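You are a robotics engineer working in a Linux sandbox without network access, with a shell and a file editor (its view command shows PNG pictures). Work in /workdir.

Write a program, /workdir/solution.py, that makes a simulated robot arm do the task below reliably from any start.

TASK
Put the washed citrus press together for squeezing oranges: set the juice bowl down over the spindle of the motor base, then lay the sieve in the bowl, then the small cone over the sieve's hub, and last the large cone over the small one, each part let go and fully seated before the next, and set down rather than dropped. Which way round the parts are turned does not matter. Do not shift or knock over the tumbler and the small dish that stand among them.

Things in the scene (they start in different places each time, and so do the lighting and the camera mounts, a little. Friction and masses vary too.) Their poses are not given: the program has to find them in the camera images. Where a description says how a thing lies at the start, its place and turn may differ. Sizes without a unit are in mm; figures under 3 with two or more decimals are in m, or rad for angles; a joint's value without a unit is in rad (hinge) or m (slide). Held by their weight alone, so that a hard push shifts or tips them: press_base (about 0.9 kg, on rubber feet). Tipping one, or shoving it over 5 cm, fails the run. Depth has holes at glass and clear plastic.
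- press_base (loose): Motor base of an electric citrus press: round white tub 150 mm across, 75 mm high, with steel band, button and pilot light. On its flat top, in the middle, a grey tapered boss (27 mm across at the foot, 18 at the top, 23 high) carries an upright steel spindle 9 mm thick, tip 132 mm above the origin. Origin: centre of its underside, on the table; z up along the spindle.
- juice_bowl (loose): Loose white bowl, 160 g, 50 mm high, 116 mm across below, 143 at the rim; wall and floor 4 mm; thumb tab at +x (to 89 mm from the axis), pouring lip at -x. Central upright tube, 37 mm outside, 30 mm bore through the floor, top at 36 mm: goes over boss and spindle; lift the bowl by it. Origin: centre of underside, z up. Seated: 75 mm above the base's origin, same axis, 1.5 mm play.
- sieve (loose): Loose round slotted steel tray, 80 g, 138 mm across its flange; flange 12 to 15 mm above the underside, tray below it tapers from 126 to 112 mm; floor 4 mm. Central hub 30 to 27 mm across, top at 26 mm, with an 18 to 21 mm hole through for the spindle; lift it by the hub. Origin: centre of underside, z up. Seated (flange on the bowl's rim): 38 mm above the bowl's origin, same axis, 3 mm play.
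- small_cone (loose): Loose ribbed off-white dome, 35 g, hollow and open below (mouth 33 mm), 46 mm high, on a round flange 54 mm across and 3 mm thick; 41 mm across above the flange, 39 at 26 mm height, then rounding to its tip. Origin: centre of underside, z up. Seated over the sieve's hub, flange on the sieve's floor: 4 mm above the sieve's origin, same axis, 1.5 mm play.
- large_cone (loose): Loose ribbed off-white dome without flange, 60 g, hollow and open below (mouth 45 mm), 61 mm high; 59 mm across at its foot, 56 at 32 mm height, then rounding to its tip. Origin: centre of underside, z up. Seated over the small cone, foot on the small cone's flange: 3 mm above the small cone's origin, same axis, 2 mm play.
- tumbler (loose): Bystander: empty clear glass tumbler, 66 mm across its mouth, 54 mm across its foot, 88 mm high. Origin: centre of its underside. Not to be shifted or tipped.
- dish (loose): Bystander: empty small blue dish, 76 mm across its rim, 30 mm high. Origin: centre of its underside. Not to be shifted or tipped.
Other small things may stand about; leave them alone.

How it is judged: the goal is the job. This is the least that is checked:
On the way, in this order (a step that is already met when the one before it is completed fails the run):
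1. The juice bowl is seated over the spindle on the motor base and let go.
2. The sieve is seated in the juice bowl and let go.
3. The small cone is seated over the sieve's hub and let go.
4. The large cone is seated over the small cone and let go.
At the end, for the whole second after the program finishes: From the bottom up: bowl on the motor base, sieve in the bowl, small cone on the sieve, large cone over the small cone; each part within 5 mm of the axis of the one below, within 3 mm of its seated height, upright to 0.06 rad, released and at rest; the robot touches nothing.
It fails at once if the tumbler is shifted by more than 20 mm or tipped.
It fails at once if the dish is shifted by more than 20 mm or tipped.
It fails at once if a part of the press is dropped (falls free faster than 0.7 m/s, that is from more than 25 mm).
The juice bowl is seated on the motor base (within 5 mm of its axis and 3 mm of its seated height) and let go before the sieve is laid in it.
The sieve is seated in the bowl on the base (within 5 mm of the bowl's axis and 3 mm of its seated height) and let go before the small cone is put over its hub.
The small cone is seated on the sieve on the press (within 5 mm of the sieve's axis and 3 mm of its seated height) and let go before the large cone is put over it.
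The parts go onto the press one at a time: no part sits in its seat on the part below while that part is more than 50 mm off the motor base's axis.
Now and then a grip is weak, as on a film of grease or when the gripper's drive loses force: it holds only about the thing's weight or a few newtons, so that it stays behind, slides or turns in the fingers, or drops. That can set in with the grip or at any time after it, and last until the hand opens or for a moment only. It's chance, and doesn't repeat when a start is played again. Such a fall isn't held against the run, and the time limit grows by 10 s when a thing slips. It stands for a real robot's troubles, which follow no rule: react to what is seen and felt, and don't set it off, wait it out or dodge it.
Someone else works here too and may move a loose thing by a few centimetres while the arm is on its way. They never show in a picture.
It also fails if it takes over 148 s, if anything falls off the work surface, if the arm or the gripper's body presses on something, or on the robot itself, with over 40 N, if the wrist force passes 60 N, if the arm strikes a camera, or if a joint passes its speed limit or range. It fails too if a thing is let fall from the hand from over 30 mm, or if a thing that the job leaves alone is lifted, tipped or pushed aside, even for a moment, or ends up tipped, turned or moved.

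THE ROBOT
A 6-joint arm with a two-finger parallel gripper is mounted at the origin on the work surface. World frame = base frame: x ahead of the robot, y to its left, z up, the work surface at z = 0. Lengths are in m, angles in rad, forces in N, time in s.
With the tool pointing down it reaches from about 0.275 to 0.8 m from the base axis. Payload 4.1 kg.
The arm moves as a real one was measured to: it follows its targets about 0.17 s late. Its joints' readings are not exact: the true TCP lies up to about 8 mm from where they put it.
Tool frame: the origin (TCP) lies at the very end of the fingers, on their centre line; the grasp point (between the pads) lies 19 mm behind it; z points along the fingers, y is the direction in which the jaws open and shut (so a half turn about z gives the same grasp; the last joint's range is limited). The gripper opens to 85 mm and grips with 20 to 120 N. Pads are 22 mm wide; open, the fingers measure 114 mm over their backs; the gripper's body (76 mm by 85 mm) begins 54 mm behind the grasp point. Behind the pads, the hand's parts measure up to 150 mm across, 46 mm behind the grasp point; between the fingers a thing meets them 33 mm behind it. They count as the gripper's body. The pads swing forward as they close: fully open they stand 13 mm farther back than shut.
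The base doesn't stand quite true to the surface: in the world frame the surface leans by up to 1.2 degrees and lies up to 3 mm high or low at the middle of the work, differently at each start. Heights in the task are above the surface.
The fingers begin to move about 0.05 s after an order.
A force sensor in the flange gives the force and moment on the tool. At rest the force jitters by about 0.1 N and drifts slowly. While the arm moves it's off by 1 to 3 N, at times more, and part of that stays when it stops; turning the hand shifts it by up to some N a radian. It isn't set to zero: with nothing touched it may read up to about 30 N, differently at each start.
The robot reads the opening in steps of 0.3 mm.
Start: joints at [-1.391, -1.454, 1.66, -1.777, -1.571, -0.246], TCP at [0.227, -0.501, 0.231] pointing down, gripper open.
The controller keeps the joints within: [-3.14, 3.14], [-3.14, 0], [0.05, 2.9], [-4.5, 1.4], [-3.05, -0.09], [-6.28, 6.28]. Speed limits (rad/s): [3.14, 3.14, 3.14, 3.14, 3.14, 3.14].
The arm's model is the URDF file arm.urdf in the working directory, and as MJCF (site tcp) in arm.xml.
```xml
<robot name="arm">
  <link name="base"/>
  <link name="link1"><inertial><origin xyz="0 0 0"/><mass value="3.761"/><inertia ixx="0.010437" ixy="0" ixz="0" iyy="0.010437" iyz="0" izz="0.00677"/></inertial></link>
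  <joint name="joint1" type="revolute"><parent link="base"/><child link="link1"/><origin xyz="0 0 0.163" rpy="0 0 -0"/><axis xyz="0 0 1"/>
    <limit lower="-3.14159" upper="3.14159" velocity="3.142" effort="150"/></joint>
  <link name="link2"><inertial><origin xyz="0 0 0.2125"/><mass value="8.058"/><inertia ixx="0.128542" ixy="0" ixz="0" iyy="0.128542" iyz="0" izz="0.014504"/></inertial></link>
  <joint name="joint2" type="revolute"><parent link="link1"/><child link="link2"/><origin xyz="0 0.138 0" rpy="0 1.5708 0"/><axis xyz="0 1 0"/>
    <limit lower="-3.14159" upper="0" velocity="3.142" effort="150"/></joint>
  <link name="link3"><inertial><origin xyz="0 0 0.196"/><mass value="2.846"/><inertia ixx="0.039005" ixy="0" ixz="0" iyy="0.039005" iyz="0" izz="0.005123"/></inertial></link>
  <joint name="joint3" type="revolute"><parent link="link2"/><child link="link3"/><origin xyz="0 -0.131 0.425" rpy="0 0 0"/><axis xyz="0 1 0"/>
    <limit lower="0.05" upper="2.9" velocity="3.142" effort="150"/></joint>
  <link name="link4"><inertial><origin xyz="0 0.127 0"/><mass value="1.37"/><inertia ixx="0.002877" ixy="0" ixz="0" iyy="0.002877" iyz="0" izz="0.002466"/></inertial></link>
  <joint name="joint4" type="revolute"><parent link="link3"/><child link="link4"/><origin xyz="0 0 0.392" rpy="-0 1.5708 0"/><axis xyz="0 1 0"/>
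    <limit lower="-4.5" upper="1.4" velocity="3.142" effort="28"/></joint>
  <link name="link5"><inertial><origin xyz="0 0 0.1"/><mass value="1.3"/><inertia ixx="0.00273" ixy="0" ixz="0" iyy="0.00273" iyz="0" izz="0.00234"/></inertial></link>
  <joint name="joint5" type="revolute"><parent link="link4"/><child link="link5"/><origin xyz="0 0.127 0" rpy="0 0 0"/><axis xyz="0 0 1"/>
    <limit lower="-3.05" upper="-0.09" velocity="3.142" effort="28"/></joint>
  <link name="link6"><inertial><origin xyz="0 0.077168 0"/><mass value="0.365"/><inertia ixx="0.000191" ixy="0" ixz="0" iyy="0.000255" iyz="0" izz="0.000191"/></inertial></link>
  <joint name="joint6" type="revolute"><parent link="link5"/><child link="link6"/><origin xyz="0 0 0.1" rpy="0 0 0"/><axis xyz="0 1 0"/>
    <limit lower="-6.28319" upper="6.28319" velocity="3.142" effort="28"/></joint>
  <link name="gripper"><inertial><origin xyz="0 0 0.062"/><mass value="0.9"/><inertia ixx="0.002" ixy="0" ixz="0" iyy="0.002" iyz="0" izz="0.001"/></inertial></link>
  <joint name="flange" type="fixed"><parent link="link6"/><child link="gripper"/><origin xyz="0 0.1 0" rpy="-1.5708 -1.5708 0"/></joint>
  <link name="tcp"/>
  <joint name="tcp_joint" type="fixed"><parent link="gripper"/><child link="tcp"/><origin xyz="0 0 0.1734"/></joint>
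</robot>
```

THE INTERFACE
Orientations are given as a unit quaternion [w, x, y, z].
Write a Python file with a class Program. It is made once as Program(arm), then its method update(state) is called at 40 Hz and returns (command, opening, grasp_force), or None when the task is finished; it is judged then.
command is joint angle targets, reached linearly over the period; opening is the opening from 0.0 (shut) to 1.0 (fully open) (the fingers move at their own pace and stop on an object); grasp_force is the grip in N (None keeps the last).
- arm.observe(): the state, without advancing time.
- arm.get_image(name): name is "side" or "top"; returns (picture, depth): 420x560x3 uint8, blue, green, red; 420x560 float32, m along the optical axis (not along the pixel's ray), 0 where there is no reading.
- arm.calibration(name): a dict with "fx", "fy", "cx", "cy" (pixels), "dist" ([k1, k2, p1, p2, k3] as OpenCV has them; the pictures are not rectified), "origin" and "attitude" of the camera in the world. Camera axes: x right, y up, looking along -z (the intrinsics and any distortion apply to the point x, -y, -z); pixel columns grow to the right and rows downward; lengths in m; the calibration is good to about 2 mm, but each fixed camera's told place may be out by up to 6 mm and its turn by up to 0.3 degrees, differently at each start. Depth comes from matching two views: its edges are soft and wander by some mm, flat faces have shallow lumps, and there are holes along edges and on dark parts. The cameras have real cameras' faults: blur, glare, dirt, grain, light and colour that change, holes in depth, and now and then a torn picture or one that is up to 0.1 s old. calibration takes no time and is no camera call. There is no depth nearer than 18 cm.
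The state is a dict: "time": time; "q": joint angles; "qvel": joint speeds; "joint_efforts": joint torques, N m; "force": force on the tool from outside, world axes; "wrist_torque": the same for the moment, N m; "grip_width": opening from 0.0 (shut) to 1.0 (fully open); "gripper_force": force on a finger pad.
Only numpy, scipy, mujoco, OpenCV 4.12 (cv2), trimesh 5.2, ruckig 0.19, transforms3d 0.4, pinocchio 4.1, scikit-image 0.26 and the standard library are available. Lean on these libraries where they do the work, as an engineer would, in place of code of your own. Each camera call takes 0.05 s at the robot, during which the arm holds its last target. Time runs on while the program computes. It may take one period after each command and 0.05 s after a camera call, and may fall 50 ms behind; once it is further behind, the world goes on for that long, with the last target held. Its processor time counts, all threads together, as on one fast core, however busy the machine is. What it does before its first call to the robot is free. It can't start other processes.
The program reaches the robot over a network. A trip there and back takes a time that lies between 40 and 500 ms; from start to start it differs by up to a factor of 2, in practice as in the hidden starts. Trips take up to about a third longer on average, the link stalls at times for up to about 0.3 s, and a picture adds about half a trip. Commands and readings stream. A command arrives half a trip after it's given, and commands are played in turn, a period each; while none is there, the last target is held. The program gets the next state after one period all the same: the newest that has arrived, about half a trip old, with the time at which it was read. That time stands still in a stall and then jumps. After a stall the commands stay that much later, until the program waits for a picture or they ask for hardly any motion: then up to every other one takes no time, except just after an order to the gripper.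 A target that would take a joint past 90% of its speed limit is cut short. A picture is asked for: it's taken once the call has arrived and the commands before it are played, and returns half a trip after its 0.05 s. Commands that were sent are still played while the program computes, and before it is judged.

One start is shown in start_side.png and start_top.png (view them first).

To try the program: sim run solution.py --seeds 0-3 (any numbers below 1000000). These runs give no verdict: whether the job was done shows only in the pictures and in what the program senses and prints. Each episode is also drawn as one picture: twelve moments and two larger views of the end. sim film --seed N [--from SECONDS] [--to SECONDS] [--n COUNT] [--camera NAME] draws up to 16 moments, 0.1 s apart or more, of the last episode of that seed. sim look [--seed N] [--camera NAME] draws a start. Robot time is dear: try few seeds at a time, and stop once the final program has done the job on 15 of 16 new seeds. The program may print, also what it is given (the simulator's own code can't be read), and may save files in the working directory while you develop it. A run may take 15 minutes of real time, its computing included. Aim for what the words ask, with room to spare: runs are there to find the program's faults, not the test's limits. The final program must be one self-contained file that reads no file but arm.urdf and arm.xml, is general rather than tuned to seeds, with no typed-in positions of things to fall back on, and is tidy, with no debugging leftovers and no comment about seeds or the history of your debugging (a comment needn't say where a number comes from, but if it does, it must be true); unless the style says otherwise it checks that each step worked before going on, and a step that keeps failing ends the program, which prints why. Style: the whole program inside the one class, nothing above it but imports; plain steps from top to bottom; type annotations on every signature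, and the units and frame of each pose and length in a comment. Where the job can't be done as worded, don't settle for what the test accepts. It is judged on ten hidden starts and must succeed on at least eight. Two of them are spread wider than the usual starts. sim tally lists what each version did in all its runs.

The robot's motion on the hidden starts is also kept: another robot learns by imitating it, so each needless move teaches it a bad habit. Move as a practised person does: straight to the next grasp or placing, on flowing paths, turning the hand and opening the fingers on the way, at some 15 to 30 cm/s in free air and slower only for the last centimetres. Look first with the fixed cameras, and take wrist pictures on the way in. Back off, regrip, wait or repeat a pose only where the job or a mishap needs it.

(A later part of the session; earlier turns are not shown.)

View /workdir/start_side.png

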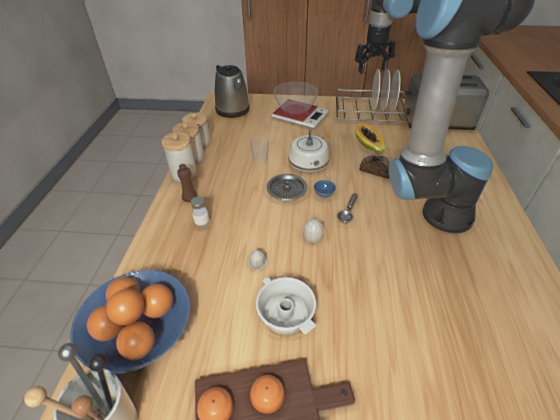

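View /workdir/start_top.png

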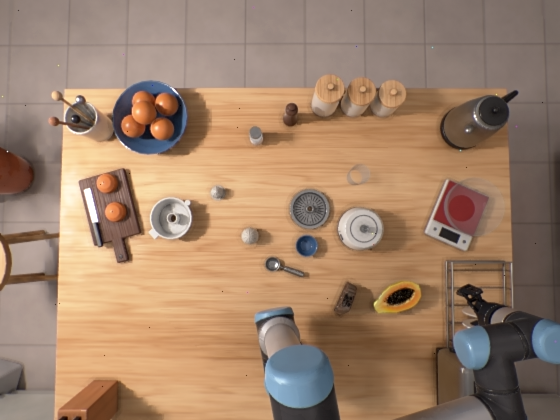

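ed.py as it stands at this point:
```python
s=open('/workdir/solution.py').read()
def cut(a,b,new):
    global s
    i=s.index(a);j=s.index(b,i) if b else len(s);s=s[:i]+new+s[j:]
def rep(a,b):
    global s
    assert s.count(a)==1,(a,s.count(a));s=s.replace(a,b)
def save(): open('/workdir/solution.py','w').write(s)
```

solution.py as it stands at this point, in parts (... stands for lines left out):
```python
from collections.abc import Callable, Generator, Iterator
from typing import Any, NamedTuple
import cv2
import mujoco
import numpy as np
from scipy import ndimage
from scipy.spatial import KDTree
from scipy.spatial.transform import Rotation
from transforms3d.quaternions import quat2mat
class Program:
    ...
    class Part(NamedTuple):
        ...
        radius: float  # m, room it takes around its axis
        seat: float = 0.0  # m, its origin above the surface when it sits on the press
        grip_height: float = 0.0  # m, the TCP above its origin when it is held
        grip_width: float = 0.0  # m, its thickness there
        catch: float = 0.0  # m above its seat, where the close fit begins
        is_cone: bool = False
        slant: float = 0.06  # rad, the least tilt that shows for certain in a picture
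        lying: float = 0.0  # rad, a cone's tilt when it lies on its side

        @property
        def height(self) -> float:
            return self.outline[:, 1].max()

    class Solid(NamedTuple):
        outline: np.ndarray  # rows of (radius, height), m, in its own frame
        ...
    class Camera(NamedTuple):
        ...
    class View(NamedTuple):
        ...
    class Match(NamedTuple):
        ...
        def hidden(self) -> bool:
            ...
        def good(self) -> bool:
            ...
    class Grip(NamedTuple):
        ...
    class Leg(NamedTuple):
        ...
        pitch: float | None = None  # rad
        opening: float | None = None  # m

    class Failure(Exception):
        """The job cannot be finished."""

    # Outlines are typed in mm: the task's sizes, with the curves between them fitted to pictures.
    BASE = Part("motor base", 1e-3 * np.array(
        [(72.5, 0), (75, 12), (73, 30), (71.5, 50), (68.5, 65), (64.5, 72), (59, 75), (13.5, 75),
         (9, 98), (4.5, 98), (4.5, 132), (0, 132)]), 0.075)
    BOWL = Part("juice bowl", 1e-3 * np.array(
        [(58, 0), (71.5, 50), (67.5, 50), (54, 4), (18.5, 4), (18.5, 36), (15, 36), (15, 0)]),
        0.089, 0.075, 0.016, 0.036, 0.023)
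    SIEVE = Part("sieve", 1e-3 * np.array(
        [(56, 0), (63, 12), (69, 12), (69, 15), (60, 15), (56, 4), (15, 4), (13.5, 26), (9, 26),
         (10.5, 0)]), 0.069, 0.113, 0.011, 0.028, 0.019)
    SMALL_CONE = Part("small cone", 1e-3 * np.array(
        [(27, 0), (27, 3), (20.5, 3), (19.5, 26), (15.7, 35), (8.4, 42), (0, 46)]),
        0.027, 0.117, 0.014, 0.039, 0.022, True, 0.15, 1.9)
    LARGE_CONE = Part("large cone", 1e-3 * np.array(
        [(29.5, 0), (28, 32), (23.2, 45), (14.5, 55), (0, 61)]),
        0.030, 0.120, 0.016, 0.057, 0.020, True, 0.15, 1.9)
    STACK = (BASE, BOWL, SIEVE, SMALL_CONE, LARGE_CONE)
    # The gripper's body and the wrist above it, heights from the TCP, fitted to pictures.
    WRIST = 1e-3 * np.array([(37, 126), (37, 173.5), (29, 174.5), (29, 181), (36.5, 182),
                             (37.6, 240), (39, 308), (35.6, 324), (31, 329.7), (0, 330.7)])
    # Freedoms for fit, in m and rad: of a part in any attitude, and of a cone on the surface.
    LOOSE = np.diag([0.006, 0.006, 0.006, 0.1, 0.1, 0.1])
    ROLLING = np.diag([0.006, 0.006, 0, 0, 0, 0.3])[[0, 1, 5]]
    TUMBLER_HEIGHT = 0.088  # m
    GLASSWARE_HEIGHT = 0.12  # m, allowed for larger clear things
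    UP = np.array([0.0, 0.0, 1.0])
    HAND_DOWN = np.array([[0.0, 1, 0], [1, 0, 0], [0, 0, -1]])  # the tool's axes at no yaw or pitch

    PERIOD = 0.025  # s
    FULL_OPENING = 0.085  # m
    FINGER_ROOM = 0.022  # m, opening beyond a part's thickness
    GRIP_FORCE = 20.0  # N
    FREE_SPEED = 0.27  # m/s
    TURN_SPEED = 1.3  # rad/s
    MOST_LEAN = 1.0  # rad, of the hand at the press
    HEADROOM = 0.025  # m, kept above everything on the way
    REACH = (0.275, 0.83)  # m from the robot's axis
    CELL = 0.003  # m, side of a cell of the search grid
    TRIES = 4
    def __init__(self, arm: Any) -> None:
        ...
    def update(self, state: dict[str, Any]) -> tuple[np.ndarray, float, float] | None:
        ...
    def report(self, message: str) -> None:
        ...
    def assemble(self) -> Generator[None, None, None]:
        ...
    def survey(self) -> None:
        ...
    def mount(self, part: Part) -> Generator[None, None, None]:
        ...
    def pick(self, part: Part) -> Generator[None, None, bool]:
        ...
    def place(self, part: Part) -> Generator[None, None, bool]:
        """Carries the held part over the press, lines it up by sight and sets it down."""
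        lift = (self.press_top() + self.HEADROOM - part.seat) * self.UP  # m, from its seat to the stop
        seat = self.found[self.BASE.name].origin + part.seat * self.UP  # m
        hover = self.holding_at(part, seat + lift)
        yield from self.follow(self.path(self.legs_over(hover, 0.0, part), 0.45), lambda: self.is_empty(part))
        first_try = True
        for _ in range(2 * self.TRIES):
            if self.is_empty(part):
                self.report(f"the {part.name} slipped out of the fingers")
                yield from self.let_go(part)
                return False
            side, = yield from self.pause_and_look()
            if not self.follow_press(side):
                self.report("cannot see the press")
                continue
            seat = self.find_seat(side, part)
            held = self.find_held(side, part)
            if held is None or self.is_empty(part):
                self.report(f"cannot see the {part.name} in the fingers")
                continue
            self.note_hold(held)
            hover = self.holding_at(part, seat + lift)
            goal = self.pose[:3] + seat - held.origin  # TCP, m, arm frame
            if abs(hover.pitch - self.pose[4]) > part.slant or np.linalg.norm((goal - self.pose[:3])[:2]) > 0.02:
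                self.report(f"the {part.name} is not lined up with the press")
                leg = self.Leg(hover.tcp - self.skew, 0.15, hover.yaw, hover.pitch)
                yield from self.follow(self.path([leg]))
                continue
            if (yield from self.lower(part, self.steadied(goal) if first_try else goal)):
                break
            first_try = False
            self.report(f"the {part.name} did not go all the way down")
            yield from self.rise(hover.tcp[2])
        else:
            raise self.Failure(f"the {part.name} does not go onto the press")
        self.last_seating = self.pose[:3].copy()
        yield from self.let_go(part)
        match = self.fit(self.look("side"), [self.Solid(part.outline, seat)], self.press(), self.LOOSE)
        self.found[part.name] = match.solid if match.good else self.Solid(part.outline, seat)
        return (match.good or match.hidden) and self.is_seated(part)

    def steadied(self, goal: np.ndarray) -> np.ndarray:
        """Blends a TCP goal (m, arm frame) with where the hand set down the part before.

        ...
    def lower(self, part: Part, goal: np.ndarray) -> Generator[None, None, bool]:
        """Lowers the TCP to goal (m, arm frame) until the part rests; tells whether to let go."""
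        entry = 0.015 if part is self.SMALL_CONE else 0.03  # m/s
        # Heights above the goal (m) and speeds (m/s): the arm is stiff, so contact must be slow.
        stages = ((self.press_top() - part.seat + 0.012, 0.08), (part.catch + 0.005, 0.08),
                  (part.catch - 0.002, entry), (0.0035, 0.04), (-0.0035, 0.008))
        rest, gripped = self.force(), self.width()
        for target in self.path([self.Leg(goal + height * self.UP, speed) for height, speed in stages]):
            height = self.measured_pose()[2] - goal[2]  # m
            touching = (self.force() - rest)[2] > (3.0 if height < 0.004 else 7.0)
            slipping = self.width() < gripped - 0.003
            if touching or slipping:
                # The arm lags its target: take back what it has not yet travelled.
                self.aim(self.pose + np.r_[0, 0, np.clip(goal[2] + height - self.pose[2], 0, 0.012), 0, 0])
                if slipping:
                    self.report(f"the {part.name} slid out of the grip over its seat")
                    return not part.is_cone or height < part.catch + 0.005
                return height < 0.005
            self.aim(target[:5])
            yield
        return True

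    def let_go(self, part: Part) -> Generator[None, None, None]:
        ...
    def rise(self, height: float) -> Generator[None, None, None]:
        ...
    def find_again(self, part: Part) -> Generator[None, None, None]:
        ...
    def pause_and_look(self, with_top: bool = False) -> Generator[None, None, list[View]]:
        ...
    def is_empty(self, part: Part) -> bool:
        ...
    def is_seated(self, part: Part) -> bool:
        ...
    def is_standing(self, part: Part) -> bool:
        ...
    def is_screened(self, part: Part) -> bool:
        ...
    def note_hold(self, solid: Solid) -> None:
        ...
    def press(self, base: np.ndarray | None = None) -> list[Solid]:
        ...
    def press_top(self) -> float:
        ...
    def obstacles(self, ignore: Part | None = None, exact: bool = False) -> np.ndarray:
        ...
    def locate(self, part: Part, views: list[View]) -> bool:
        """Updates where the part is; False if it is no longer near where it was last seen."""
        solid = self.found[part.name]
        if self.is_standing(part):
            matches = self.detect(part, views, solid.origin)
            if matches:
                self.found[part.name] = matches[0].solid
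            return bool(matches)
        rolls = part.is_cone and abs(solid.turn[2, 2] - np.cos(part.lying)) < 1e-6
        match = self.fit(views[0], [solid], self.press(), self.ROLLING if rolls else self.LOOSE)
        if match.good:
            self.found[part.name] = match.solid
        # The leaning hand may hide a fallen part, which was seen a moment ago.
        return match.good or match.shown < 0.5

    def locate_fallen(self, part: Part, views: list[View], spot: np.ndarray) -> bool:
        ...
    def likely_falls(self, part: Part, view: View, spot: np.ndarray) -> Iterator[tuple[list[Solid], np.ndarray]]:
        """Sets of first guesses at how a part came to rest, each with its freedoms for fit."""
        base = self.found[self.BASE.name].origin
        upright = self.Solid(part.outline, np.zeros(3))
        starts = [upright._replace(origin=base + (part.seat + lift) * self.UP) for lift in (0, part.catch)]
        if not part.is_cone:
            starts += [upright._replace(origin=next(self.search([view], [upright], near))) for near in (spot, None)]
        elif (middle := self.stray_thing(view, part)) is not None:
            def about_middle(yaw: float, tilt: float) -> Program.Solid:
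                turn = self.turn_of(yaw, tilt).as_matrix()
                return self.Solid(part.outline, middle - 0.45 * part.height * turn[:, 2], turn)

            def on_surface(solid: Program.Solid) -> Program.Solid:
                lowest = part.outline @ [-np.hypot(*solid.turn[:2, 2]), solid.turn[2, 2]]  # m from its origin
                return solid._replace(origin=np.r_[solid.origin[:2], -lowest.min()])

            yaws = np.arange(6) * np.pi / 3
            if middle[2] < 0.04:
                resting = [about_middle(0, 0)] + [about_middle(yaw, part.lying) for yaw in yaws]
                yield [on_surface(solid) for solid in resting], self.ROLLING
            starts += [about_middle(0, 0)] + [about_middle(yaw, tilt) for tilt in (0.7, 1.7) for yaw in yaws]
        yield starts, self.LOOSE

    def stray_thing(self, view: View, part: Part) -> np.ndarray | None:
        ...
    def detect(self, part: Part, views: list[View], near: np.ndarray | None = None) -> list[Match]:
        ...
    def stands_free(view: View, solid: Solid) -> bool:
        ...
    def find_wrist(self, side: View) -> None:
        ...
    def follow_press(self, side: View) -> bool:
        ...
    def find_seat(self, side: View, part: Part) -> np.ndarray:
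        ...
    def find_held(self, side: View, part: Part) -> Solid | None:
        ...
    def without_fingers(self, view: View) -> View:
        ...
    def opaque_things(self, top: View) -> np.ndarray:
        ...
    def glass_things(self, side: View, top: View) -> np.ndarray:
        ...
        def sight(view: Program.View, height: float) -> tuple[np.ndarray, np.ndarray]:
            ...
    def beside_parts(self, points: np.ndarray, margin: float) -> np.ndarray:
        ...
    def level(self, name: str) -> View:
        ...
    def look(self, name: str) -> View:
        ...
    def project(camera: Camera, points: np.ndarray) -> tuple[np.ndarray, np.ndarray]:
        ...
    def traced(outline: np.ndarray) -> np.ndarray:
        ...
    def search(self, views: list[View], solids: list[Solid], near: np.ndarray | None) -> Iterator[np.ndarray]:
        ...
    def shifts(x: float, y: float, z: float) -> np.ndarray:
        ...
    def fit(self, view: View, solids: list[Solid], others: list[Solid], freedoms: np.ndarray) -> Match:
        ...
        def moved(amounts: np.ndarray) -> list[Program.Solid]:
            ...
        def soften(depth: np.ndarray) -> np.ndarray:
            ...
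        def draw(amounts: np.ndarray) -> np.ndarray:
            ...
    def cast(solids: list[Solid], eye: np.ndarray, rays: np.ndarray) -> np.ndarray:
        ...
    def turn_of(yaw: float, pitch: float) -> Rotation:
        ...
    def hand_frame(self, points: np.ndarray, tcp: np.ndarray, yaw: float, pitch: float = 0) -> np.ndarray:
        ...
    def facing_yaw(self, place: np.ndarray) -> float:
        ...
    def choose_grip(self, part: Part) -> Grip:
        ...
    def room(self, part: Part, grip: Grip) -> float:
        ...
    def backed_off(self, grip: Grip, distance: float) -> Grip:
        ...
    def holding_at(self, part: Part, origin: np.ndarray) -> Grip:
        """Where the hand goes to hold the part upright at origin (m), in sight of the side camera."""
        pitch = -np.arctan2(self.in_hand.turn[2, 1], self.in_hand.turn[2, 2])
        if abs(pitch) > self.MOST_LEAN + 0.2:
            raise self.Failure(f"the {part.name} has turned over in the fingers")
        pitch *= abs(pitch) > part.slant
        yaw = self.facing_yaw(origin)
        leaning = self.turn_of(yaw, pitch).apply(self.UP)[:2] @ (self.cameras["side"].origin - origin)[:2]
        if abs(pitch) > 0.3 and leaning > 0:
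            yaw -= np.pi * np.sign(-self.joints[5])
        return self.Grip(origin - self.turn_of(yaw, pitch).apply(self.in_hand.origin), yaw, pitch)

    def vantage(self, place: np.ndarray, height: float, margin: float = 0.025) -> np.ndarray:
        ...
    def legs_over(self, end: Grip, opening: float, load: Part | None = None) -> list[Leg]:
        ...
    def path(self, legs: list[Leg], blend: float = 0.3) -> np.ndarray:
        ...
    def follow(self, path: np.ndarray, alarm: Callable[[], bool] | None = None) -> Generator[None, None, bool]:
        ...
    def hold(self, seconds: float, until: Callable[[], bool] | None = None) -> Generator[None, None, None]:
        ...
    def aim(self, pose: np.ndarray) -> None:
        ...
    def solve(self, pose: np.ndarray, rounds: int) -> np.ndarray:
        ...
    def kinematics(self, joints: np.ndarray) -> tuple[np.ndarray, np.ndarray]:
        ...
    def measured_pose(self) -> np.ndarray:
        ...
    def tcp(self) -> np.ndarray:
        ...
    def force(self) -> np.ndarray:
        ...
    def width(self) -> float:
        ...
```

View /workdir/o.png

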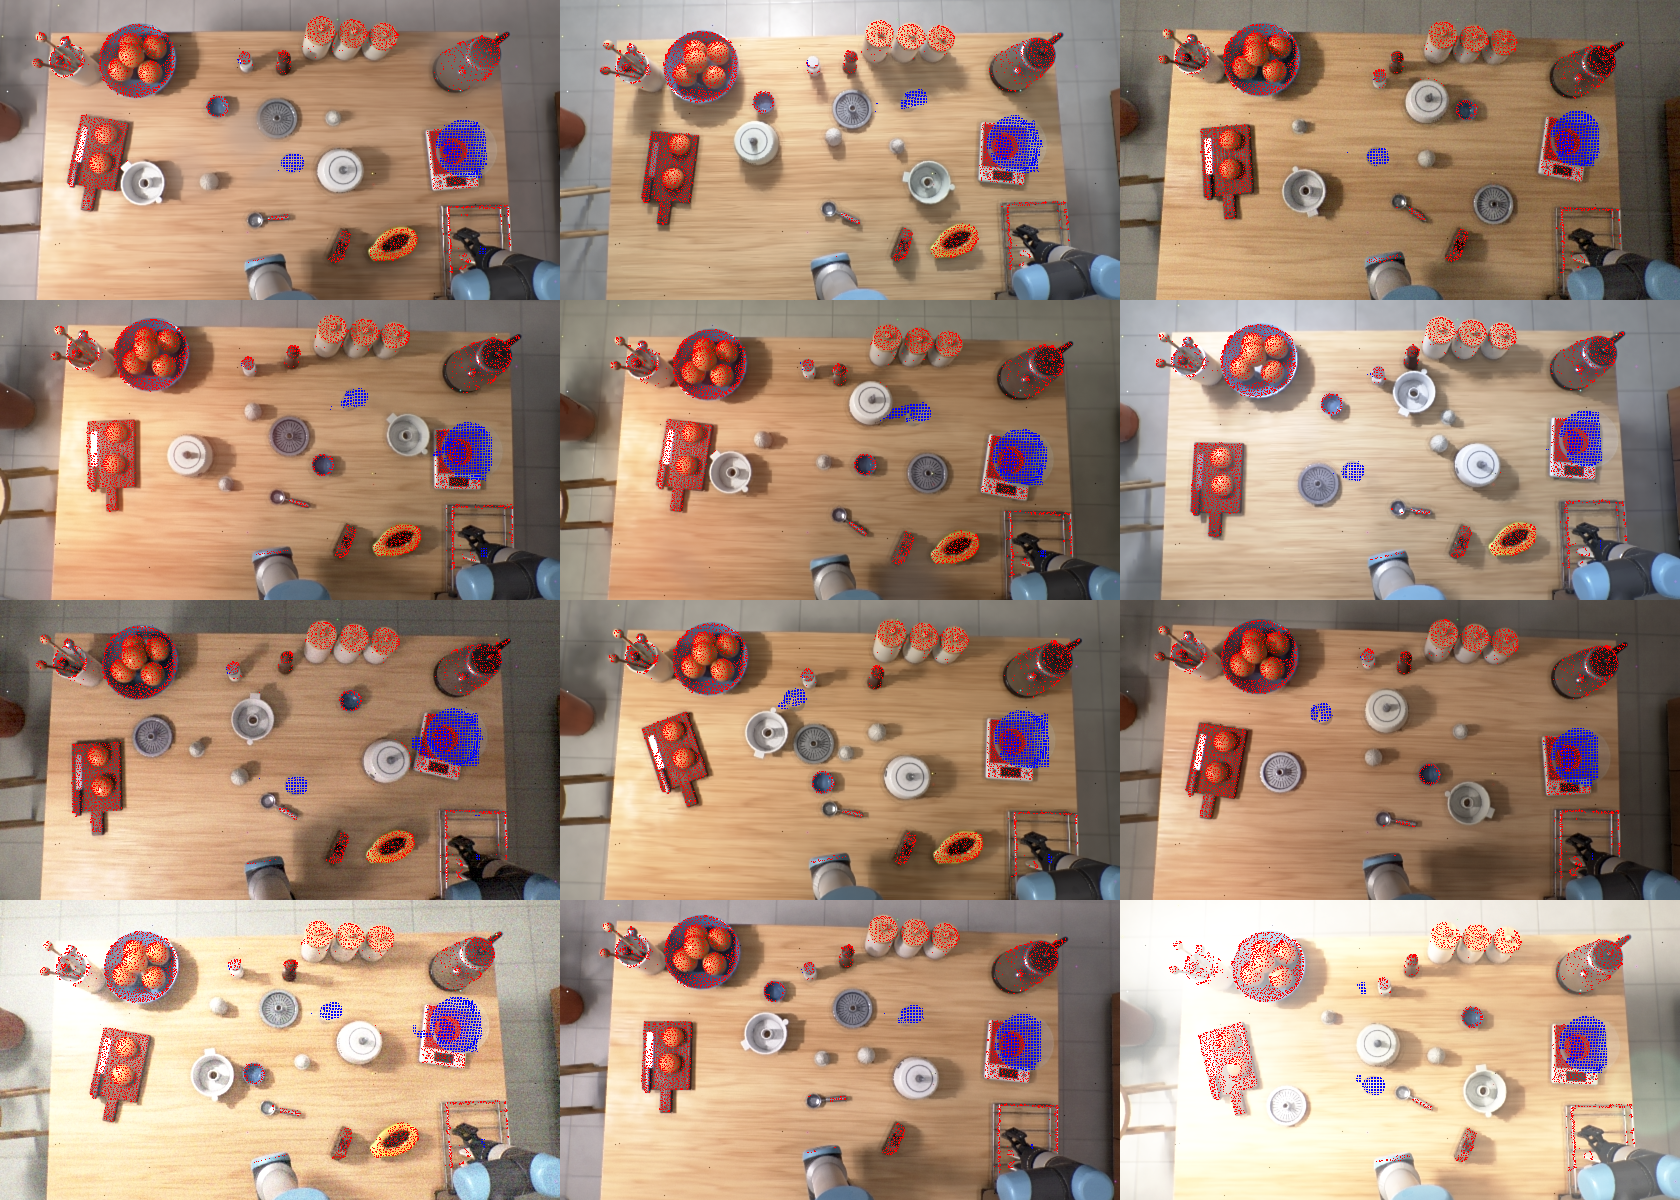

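```bash
cd /workdir; python3 - <<'E'
from ed import *
rep("yaw -= np.pi * np.sign(-self.joints[5])","yaw += np.copysign(np.pi, self.joints[5])  # lean away instead, unwinding the last joint")
rep('''        self.found[part.name] = match.solid if match.good else self.Solid(part.outline, seat)
        return (match.good or match.hidden) and self.is_seated(part)
''','''        self.found[part.name] = match.solid
        if not (match.good and self.is_seated(part)):
            self.report(f"the {part.name} does not look seated")
            return False
        return True
''')
cut("    BASE = Part(","    STACK =",'''    BASE = Part(
        "motor base",
        1e-3 * np.array([(72.5, 0), (75, 12), (73, 30), (71.5, 50), (68.5, 65), (64.5, 72), (59, 75),
                         (13.5, 75), (9, 98), (4.5, 98), (4.5, 132), (0, 132)]),
        radius=0.075)
    BOWL = Part(
        "juice bowl",
        1e-3 * np.array([(58, 0), (71.5, 50), (67.5, 50), (54, 4), (18.5, 4), (18.5, 36), (15, 36), (15, 0)]),
        radius=0.089, seat=0.075, grip_height=0.016, grip_width=0.036, catch=0.023)
    SIEVE = Part(
        "sieve",
        1e-3 * np.array([(56, 0), (63, 12), (69, 12), (69, 15), (60, 15), (56, 4), (15, 4), (13.5, 26),
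                         (9, 26), (10.5, 0)]),
        radius=0.069, seat=0.113, grip_height=0.011, grip_width=0.028, catch=0.019)
    SMALL_CONE = Part(
        "small cone",
        1e-3 * np.array([(27, 0), (27, 3), (20.5, 3), (19.5, 26), (15.7, 35), (8.4, 42), (0, 46)]),
        radius=0.027, seat=0.117, grip_height=0.014, grip_width=0.039, catch=0.022, is_cone=True, slant=0.15)
    LARGE_CONE = Part(
        "large cone",
        1e-3 * np.array([(29.5, 0), (28, 32), (23.2, 45), (14.5, 55), (0, 61)]),
        radius=0.030, seat=0.120, grip_height=0.016, grip_width=0.057, catch=0.020, is_cone=True, slant=0.15)
''')
rep("        lying: float = 0.0  # rad, a cone's tilt when it lies on its side\n","")
rep("    TUMBLER_HEIGHT = ","    LYING = 1.9  # rad, a cone's tilt when it lies on its side\n    TUMBLER_HEIGHT = ")
import ed; ed.s=ed.s.replace("part.lying","self.LYING")
rep("self.width() < gripped - 0.003","self.width() < gripped - 0.003")
rep("        pitch *= abs(pitch) > part.slant\n","        if abs(pitch) < part.slant:\n            pitch = 0.0\n")
save()
E
sed -n 305,600p solution.py; awk 'length>120' solution.py; (cat solution.py wrap.txt; echo "Program.is_screened=lambda s,p:True;VERB=0") > dd.py; sim run dd.py --seeds 8
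```

```text
        """
        if self.last_seating is None:
            return goal
        along, across, _ = self.hand_frame(self.last_seating, goal, self.pose[3])
        if np.hypot(along, across) > 0.005:
            return goal
        return goal + self.turn_of(self.pose[3], 0).apply([0.6 * along, 0.2 * across, 0])

    def lower(self, part: Part, goal: np.ndarray) -> Generator[None, None, bool]:
        """Lowers the TCP to goal (m, arm frame) until the part rests; tells whether to let go."""
        entry = 0.015 if part is self.SMALL_CONE else 0.03  # m/s
        # Heights above the goal (m) and speeds (m/s): the arm is stiff, so contact must be slow.
        stages = ((self.press_top() - part.seat + 0.012, 0.08), (part.catch + 0.005, 0.08),
                  (part.catch - 0.002, entry), (0.0035, 0.04), (-0.0035, 0.008))
        rest, gripped = self.force(), self.width()
        for target in self.path([self.Leg(goal + height * self.UP, speed) for height, speed in stages]):
            height = self.measured_pose()[2] - goal[2]  # m
            touching = (self.force() - rest)[2] > (3.0 if height < 0.004 else 7.0)
            slipping = self.width() < gripped - 0.003
            if touching or slipping:
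                # The arm lags its target: take back what it has not yet travelled.
                self.aim(self.pose + np.r_[0, 0, np.clip(goal[2] + height - self.pose[2], 0, 0.012), 0, 0])
                if slipping:
                    self.report(f"the {part.name} slid out of the grip over its seat")
                    return not part.is_cone or height < part.catch + 0.005
                return height < 0.005
            self.aim(target[:5])
            yield
        return True

    def let_go(self, part: Part) -> Generator[None, None, None]:
        clear = max(self.width(), part.grip_width) + 0.004  # m
        self.opening = part.grip_width + self.FINGER_ROOM
        yield from self.hold(1.5, lambda: self.width() > clear)

    def rise(self, height: float) -> Generator[None, None, None]:
        """Lifts the TCP straight up to a height (m) above the surface."""
        if self.tcp()[2] < height:
            yield from self.follow(self.path([self.Leg(np.r_[self.pose[:2], height - self.skew[2]], 0.18)]))

    def find_again(self, part: Part) -> Generator[None, None, None]:
        """Looks for a part that is not where it should be, moving out of the way if need be."""
        spot = np.r_[self.tcp()[:2], 0]  # m, under the hand
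        points = self.obstacles(part)
        under = points[np.linalg.norm(points[:, :2] - spot[:2], axis=1) < 0.1, 2]
        yield from self.rise(max(under.max(initial=0) + 2 * self.HEADROOM, part.height + self.HEADROOM))
        for margin in (0.06, 0.15, None):  # m round the spot that the next look has to show
            views = yield from self.pause_and_look(with_top=True)
            self.follow_press(views[0])
            if self.locate_fallen(part, views, spot):
                return
            if margin:
                aside = self.Grip(self.vantage(spot, 0.22, margin), self.pose[3], 0.0)
                yield from self.follow(self.path(self.legs_over(aside, self.opening), 0.45))
        raise self.Failure(f"cannot find the {part.name} any more")

    def pause_and_look(self, with_top: bool = False) -> Generator[None, None, list[View]]:
        """Lets the arm settle, takes the side picture and maybe the top one, and finds the hand."""
        yield from self.hold(0.15)
        views = [self.look(name) for name in ("side", "top")[:1 + with_top]]
        self.find_wrist(views[0])
        return views

    # ---------------------------------------------------------------- what is where

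    def is_empty(self, part: Part) -> bool:
        """Whether the fingers have closed so far that the part cannot be between them."""
        return self.width() < (0.4 if part.is_cone else 0.75) * part.grip_width

    def is_seated(self, part: Part) -> bool:
        solid = self.found[part.name]
        x, y, z = solid.origin - self.found[self.BASE.name].origin
        upright = solid.turn[2, 2] > np.cos(1.5 * part.slant)
        return upright and np.hypot(x, y) < 0.009 and abs(z - part.seat) < 0.0045

    def is_standing(self, part: Part) -> bool:
        """Whether the part stands upright on the surface."""
        solid = self.found[part.name]
        return solid.turn[2, 2] > np.cos(1.5 * part.slant) and abs(solid.origin[2]) < 0.005

    def is_screened(self, part: Part) -> bool:
        """Whether other things hide most of the part from the side camera."""
        middle = self.found[part.name].origin + 0.6 * part.height * self.UP
        x, y, z = self.cameras["side"].origin - middle
        ahead, aside, up = self.hand_frame(self.obstacles(part, exact=True), middle, np.arctan2(y, x)).T
        aside = aside[(ahead > 0) & (up > ahead * z / np.hypot(x, y))]
        lanes = np.linspace(-0.7, 0.7, 5) * part.radius
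        return sum(np.any(abs(aside - lane) < 0.008) for lane in lanes) > 2

    def note_hold(self, solid: Solid) -> None:
        """Notes how the solid sits in the hand. The pads leave it free to turn only about their line."""
        _, across, up = self.turn_of(*self.pose[3:]).inv().apply(solid.turn[:, 2])
        origin = self.hand_frame(solid.origin, self.tcp(), *self.pose[3:])  # m, hand's axes
        self.in_hand = self.Solid(solid.outline, origin, self.turn_of(0, np.arctan2(-across, up)).as_matrix())

    def press(self, base: np.ndarray | None = None) -> list[Solid]:
        """The press as far as it is built, with its base's origin at base (m)."""
        base = self.found[self.BASE.name].origin if base is None else base
        return [self.Solid(part.outline, base + part.seat * self.UP) for part in self.STACK[:self.seated]]

    def press_top(self) -> float:
        """Height of the press so far above the surface, m."""
        return max(part.seat + part.height for part in self.STACK[:self.seated])

    def obstacles(self, ignore: Part | None = None, exact: bool = False) -> np.ndarray:
        """Points (m) on all things but the ignored part. Unless exact, parts count as drums."""
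        angles = np.linspace(0, 2 * np.pi, 36, endpoint=False)
        ring = np.c_[np.cos(angles), np.sin(angles), 0 * angles]
        solids = self.press() + [self.found[part.name] for part in self.STACK[self.seated:]]
        points = [self.clutter, self.glass]
        for part, solid in zip(self.STACK, solids):
            if part is not ignore:
                # The bowl's tab and lip may point any way, so it is always a drum.
                rims = part.outline if exact and part is not self.BOWL else [(part.radius, part.height)]
                points += [solid.origin + height * self.UP + radius * ring for radius, height in rims]
        return np.vstack(points)

    def locate(self, part: Part, views: list[View]) -> bool:
        """Updates where the part is; False if it is no longer near where it was last seen."""
        solid = self.found[part.name]
        if self.is_standing(part):
            matches = self.detect(part, views, solid.origin)
            if matches:
                self.found[part.name] = matches[0].solid
            return bool(matches)
        rolls = part.is_cone and abs(solid.turn[2, 2] - np.cos(self.LYING)) < 1e-6
        match = self.fit(views[0], [solid], self.press(), self.ROLLING if rolls else self.LOOSE)
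        if match.good:
            self.found[part.name] = match.solid
        # The leaning hand may hide a fallen part, which was seen a moment ago.
        return match.good or match.shown < 0.5

    def locate_fallen(self, part: Part, views: list[View], spot: np.ndarray) -> bool:
        """Updates where the part is, if it shows in any attitude, most likely near spot (m)."""
        for view in views:
            for starts, freedoms in self.likely_falls(part, view, spot):
                for keep in (4, 2, 1):
                    matches = sorted((self.fit(view, [start], self.press(), freedoms) for start in starts),
                                     key=lambda match: -match.gain)
                    starts = [match.solid for match in matches[:keep]]
                if matches and matches[0].agreement > 0.8 and matches[0].shown > 0.45:
                    self.found[part.name] = matches[0].solid
                    return True
        return False

    def likely_falls(self, part: Part, view: View, spot: np.ndarray) -> Iterator[tuple[list[Solid], np.ndarray]]:
        """Sets of first guesses at how a part came to rest, each with its freedoms for fit."""
        base = self.found[self.BASE.name].origin
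        upright = self.Solid(part.outline, np.zeros(3))
        starts = [upright._replace(origin=base + (part.seat + lift) * self.UP) for lift in (0, part.catch)]
        if not part.is_cone:
            starts += [upright._replace(origin=next(self.search([view], [upright], near))) for near in (spot, None)]
        elif (middle := self.stray_thing(view, part)) is not None:
            def about_middle(yaw: float, tilt: float) -> Program.Solid:
                turn = self.turn_of(yaw, tilt).as_matrix()
                return self.Solid(part.outline, middle - 0.45 * part.height * turn[:, 2], turn)

            def on_surface(solid: Program.Solid) -> Program.Solid:
                lowest = part.outline @ [-np.hypot(*solid.turn[:2, 2]), solid.turn[2, 2]]  # m from its origin
                return solid._replace(origin=np.r_[solid.origin[:2], -lowest.min()])

            yaws = np.arange(6) * np.pi / 3
            if middle[2] < 0.04:
                resting = [about_middle(0, 0)] + [about_middle(yaw, self.LYING) for yaw in yaws]
                yield [on_surface(solid) for solid in resting], self.ROLLING
            starts += [about_middle(0, 0)] + [about_middle(yaw, tilt) for tilt in (0.7, 1.7) for yaw in yaws]
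        yield starts, self.LOOSE

    def stray_thing(self, view: View, part: Part) -> np.ndarray | None:
        """The middle (m) of the largest lump of the part's size that nothing known accounts for."""
        points = view.points[view.depth > 0]
        reach = np.linalg.norm(points[:, :2], axis=1)
        points = points[(points[:, 2] > 0.015) & (points[:, 2] < self.press_top() + 0.06)
                        & (points[:, 0] > 0.15) & (abs(points[:, 1]) < 0.55)
                        & (reach > 0.22) & (reach < self.REACH[1])]
        along, across, up = self.hand_frame(points, self.tcp(), *self.pose[3:]).T
        points = points[(up < -0.005) | (abs(along) > 0.085) | (abs(across) > 0.05)]
        apart = KDTree(self.clutter[:, :2]).query(points[:, :2], distance_upper_bound=0.015)[0]
        points = points[np.isinf(apart)]
        for solid in self.press() + [self.found[other.name] for other in self.STACK[self.seated + 1:]]:
            local = points - solid.origin
            section = np.c_[np.hypot(local[:, 0], local[:, 1]), local[:, 2]]  # radius and height, m
            points = points[KDTree(self.traced(solid.outline)).query(section)[0] > 0.008]
        if len(points) < 30:
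            return None
        tree = KDTree(points)
        lump = points[max(tree.query_ball_point(points[::3], 1.2 * part.radius), key=len)]
        away = lump.mean(axis=0) - view.camera.origin
        return lump.mean(axis=0) + 0.6 * part.radius * away / np.linalg.norm(away) if len(lump) >= 30 else None

    def detect(self, part: Part, views: list[View], near: np.ndarray | None = None) -> list[Match]:
        """The part upright on the surface, anywhere or near a place (m), in the views that show it."""
        solid = self.Solid(part.outline, np.zeros(3))
        others = [self.found[other.name].origin for other in self.STACK[:1] + self.STACK[self.seated:]
                  if other is not part and other.name in self.found]
        taken = np.vstack([self.clutter, *others])[:, :2]  # m, where other things are known to be
        for place in self.search(views, [solid], near):
            if np.any(np.linalg.norm(taken - place[:2], axis=1) < 0.015):
                continue
            matches = [self.fit(view, [solid._replace(origin=place)], [], self.shifts(0.01, 0.01, 0))
                       for view in views]
            matches = [match for match, view in zip(matches, views)
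                       if match.good and self.stands_free(view, match.solid)]
            if matches:
                return matches
        return []

    @staticmethod
    def stands_free(view: View, solid: Solid) -> bool:
        """Whether the bare surface shows round the solid, as it does not round fruit on a board."""
        radius, top = solid.outline.max(axis=0)
        points = view.points[(view.depth > 0) & (view.points[..., 2] < top)]
        apart = np.linalg.norm(points[:, :2] - solid.origin[:2], axis=1)
        heights = points[(apart > radius + 0.003) & (apart < radius + 0.02), 2]
        return np.sum(heights < 0.008) >= 0.4 * len(heights)

    def find_wrist(self, side: View) -> None:
        """Measures how far the resting hand is from where the joint readings put it."""
        wrist = self.Solid(self.WRIST, self.tcp(), self.turn_of(*self.pose[3:]).as_matrix())
        match = self.fit(side, [wrist], [], self.shifts(0.01, 0.01, 0.008))
        if match.good:
            self.skew = match.solid.origin - self.pose[:3]

    def follow_press(self, side: View) -> bool:
        """Updates where the press stands; False if the view shows that it has gone."""
        base = self.found[self.BASE.name].origin
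        for place in self.search([side], self.press(np.zeros(3)), base):
            match = self.fit(side, self.press(place), [], self.shifts(0.01, 0.01, 0))
            if match.good:
                self.found[self.BASE.name] = match.solid
                return True
        return self.fit(side, self.press(), [], self.shifts(0.002, 0.002, 0)).hidden

    def find_seat(self, side: View, part: Part) -> np.ndarray:
        """Where the part's origin has to go (m): over the spindle, or a cone over the top part."""
        *lower, upper = self.press()
        if part.is_cone:
            match = self.fit(side, [upper], lower, self.shifts(0.002, 0.002, 0))
            upper = match.solid if match.good else upper
        return np.r_[upper.origin[:2], part.seat]

    def find_held(self, side: View, part: Part) -> Solid | None:
        """Finds the part between the fingers, also if it has slid down or turned in them."""
        view, tcp, hand = self.without_fingers(side), self.tcp(), self.turn_of(*self.pose[3:]).as_matrix()
        freedoms = np.vstack([self.shifts(0.004, 0.004, 0.004), np.r_[0, 0, 0, 0.08 * hand[:, 0]]])
        matches = []
        for slid, turned in ((0, 0), (0.012, 0), (0, 0.3), (0, -0.3), (0, 0.7), (0, -0.7)):  # m, rad
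            turn = hand @ self.turn_of(0, turned).as_matrix()
            origin = tcp + turn @ (self.in_hand.origin * [0, 1, 1]) - slid * self.UP
            guess = self.Solid(part.outline, origin, turn @ self.in_hand.turn)
            match = self.fit(view, [guess], self.press(), freedoms)
            as_gripped = not slid and not turned
            if as_gripped and match.hidden:
                return guess
            x, y, z = (tcp - match.solid.origin) @ match.solid.turn  # the TCP in the part's frame, m
            if match.good and np.hypot(x, y) < 0.02 and -0.003 < z < part.height - 0.005:
                if as_gripped and match.agreement > 0.88:
                    return match.solid
                matches.append(match)
        return max(matches, key=lambda match: match.gain).solid if matches else None

    def without_fingers(self, view: View) -> View:
        """The view with the readings on the gripper blanked."""
        along, across, up = np.moveaxis(self.hand_frame(view.points, self.tcp(), *self.pose[3:]), -1, 0)
        fingers = (abs(along) > self.width() / 2 - 0.001) & (up > -0.004) & (abs(across) < 0.016)
        fingers &= abs(along) < self.width() / 2 + 0.018
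        palm = (up > 0.048) & (abs(across) < 0.045) & (abs(along) < 0.08)
        mask = ndimage.binary_dilation((fingers | palm) & (view.depth > 0))
        return view._replace(depth=np.where(mask, 0, view.depth))

    def opaque_things(self, top: View) -> np.ndarray:
        """Points (m) on everything that stands on the surface, bar the robot and the parts."""
        points, valid = top.points, top.depth > 0
        tcp = self.pose[:3]
        hand = (np.linalg.norm(points[..., :2] - tcp[:2], axis=-1) < 0.1) & (points[..., 2] > tcp[2] - 0.02)
        robot = valid & (hand | (points[..., 2] > 0.3) | (np.linalg.norm(points[..., :2], axis=-1) < 0.2))
        raised = ndimage.binary_opening(valid & (points[..., 2] > 0.012), np.ones((2, 2)))
        points = points[raised & ~ndimage.binary_dilation(robot, iterations=3)]
        points = points[self.beside_parts(points, 0.012)]
        points = points[np.argsort(-points[:, 2])]  # the highest point of each 7 mm square is enough
        points = points[np.unique(np.round(points[:, :2] / 0.007) @ [1000, 1], return_index=True)[1]]
        # What stands under the hand cannot be seen: keep the starting height there.
        return np.vstack([points[points[:, 0] > 0.1], tcp - [0, 0, self.HEADROOM]])

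    def glass_things(self, side: View, top: View) -> np.ndarray:
        """Points (m) on top of the clear things, which show as holes in the depth."""
        grid = np.mgrid[0.15:0.9:0.005, -0.65:0.65:0.005].reshape(2, -1).T  # x, y, m
        grid = grid[self.beside_parts(grid, 0.0)]

        def sight(view: Program.View, height: float) -> tuple[np.ndarray, np.ndarray]:
            """Which grid points at this height (m) are in a hole, and which are behind something."""
            pixels, depth = self.project(view.camera, np.c_[grid, np.full(len(grid), height)])
            column, row = np.clip(np.round(pixels).astype(int), 0, np.array(view.depth.shape[::-1]) - 1).T
            holes = ndimage.binary_opening(view.depth == 0, np.ones((5, 5)))
            return holes[row, column], view.depth[row, column] < depth - 0.02

seed 8: ran (41.42 s, 3.04 s of it while the program computed)
  peaks (forces smoothed over 0.04 s; joint_speed as a share of its limit): {'wrist_N': 12.42, 'joint_speed': 0.3}; upsets: ['juice_bowl was moved 16 mm at 3.0 s']
  printed:
     10.79 s  juice bowl seated
     20.45 s  sieve seated
     29.48 s  small cone seated
     38.99 s  large cone seated
     39.99 s  the press is together
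    saved r25
seed 8 drawn, picture: /workdir/pics/film_40_8.png
1 run
```

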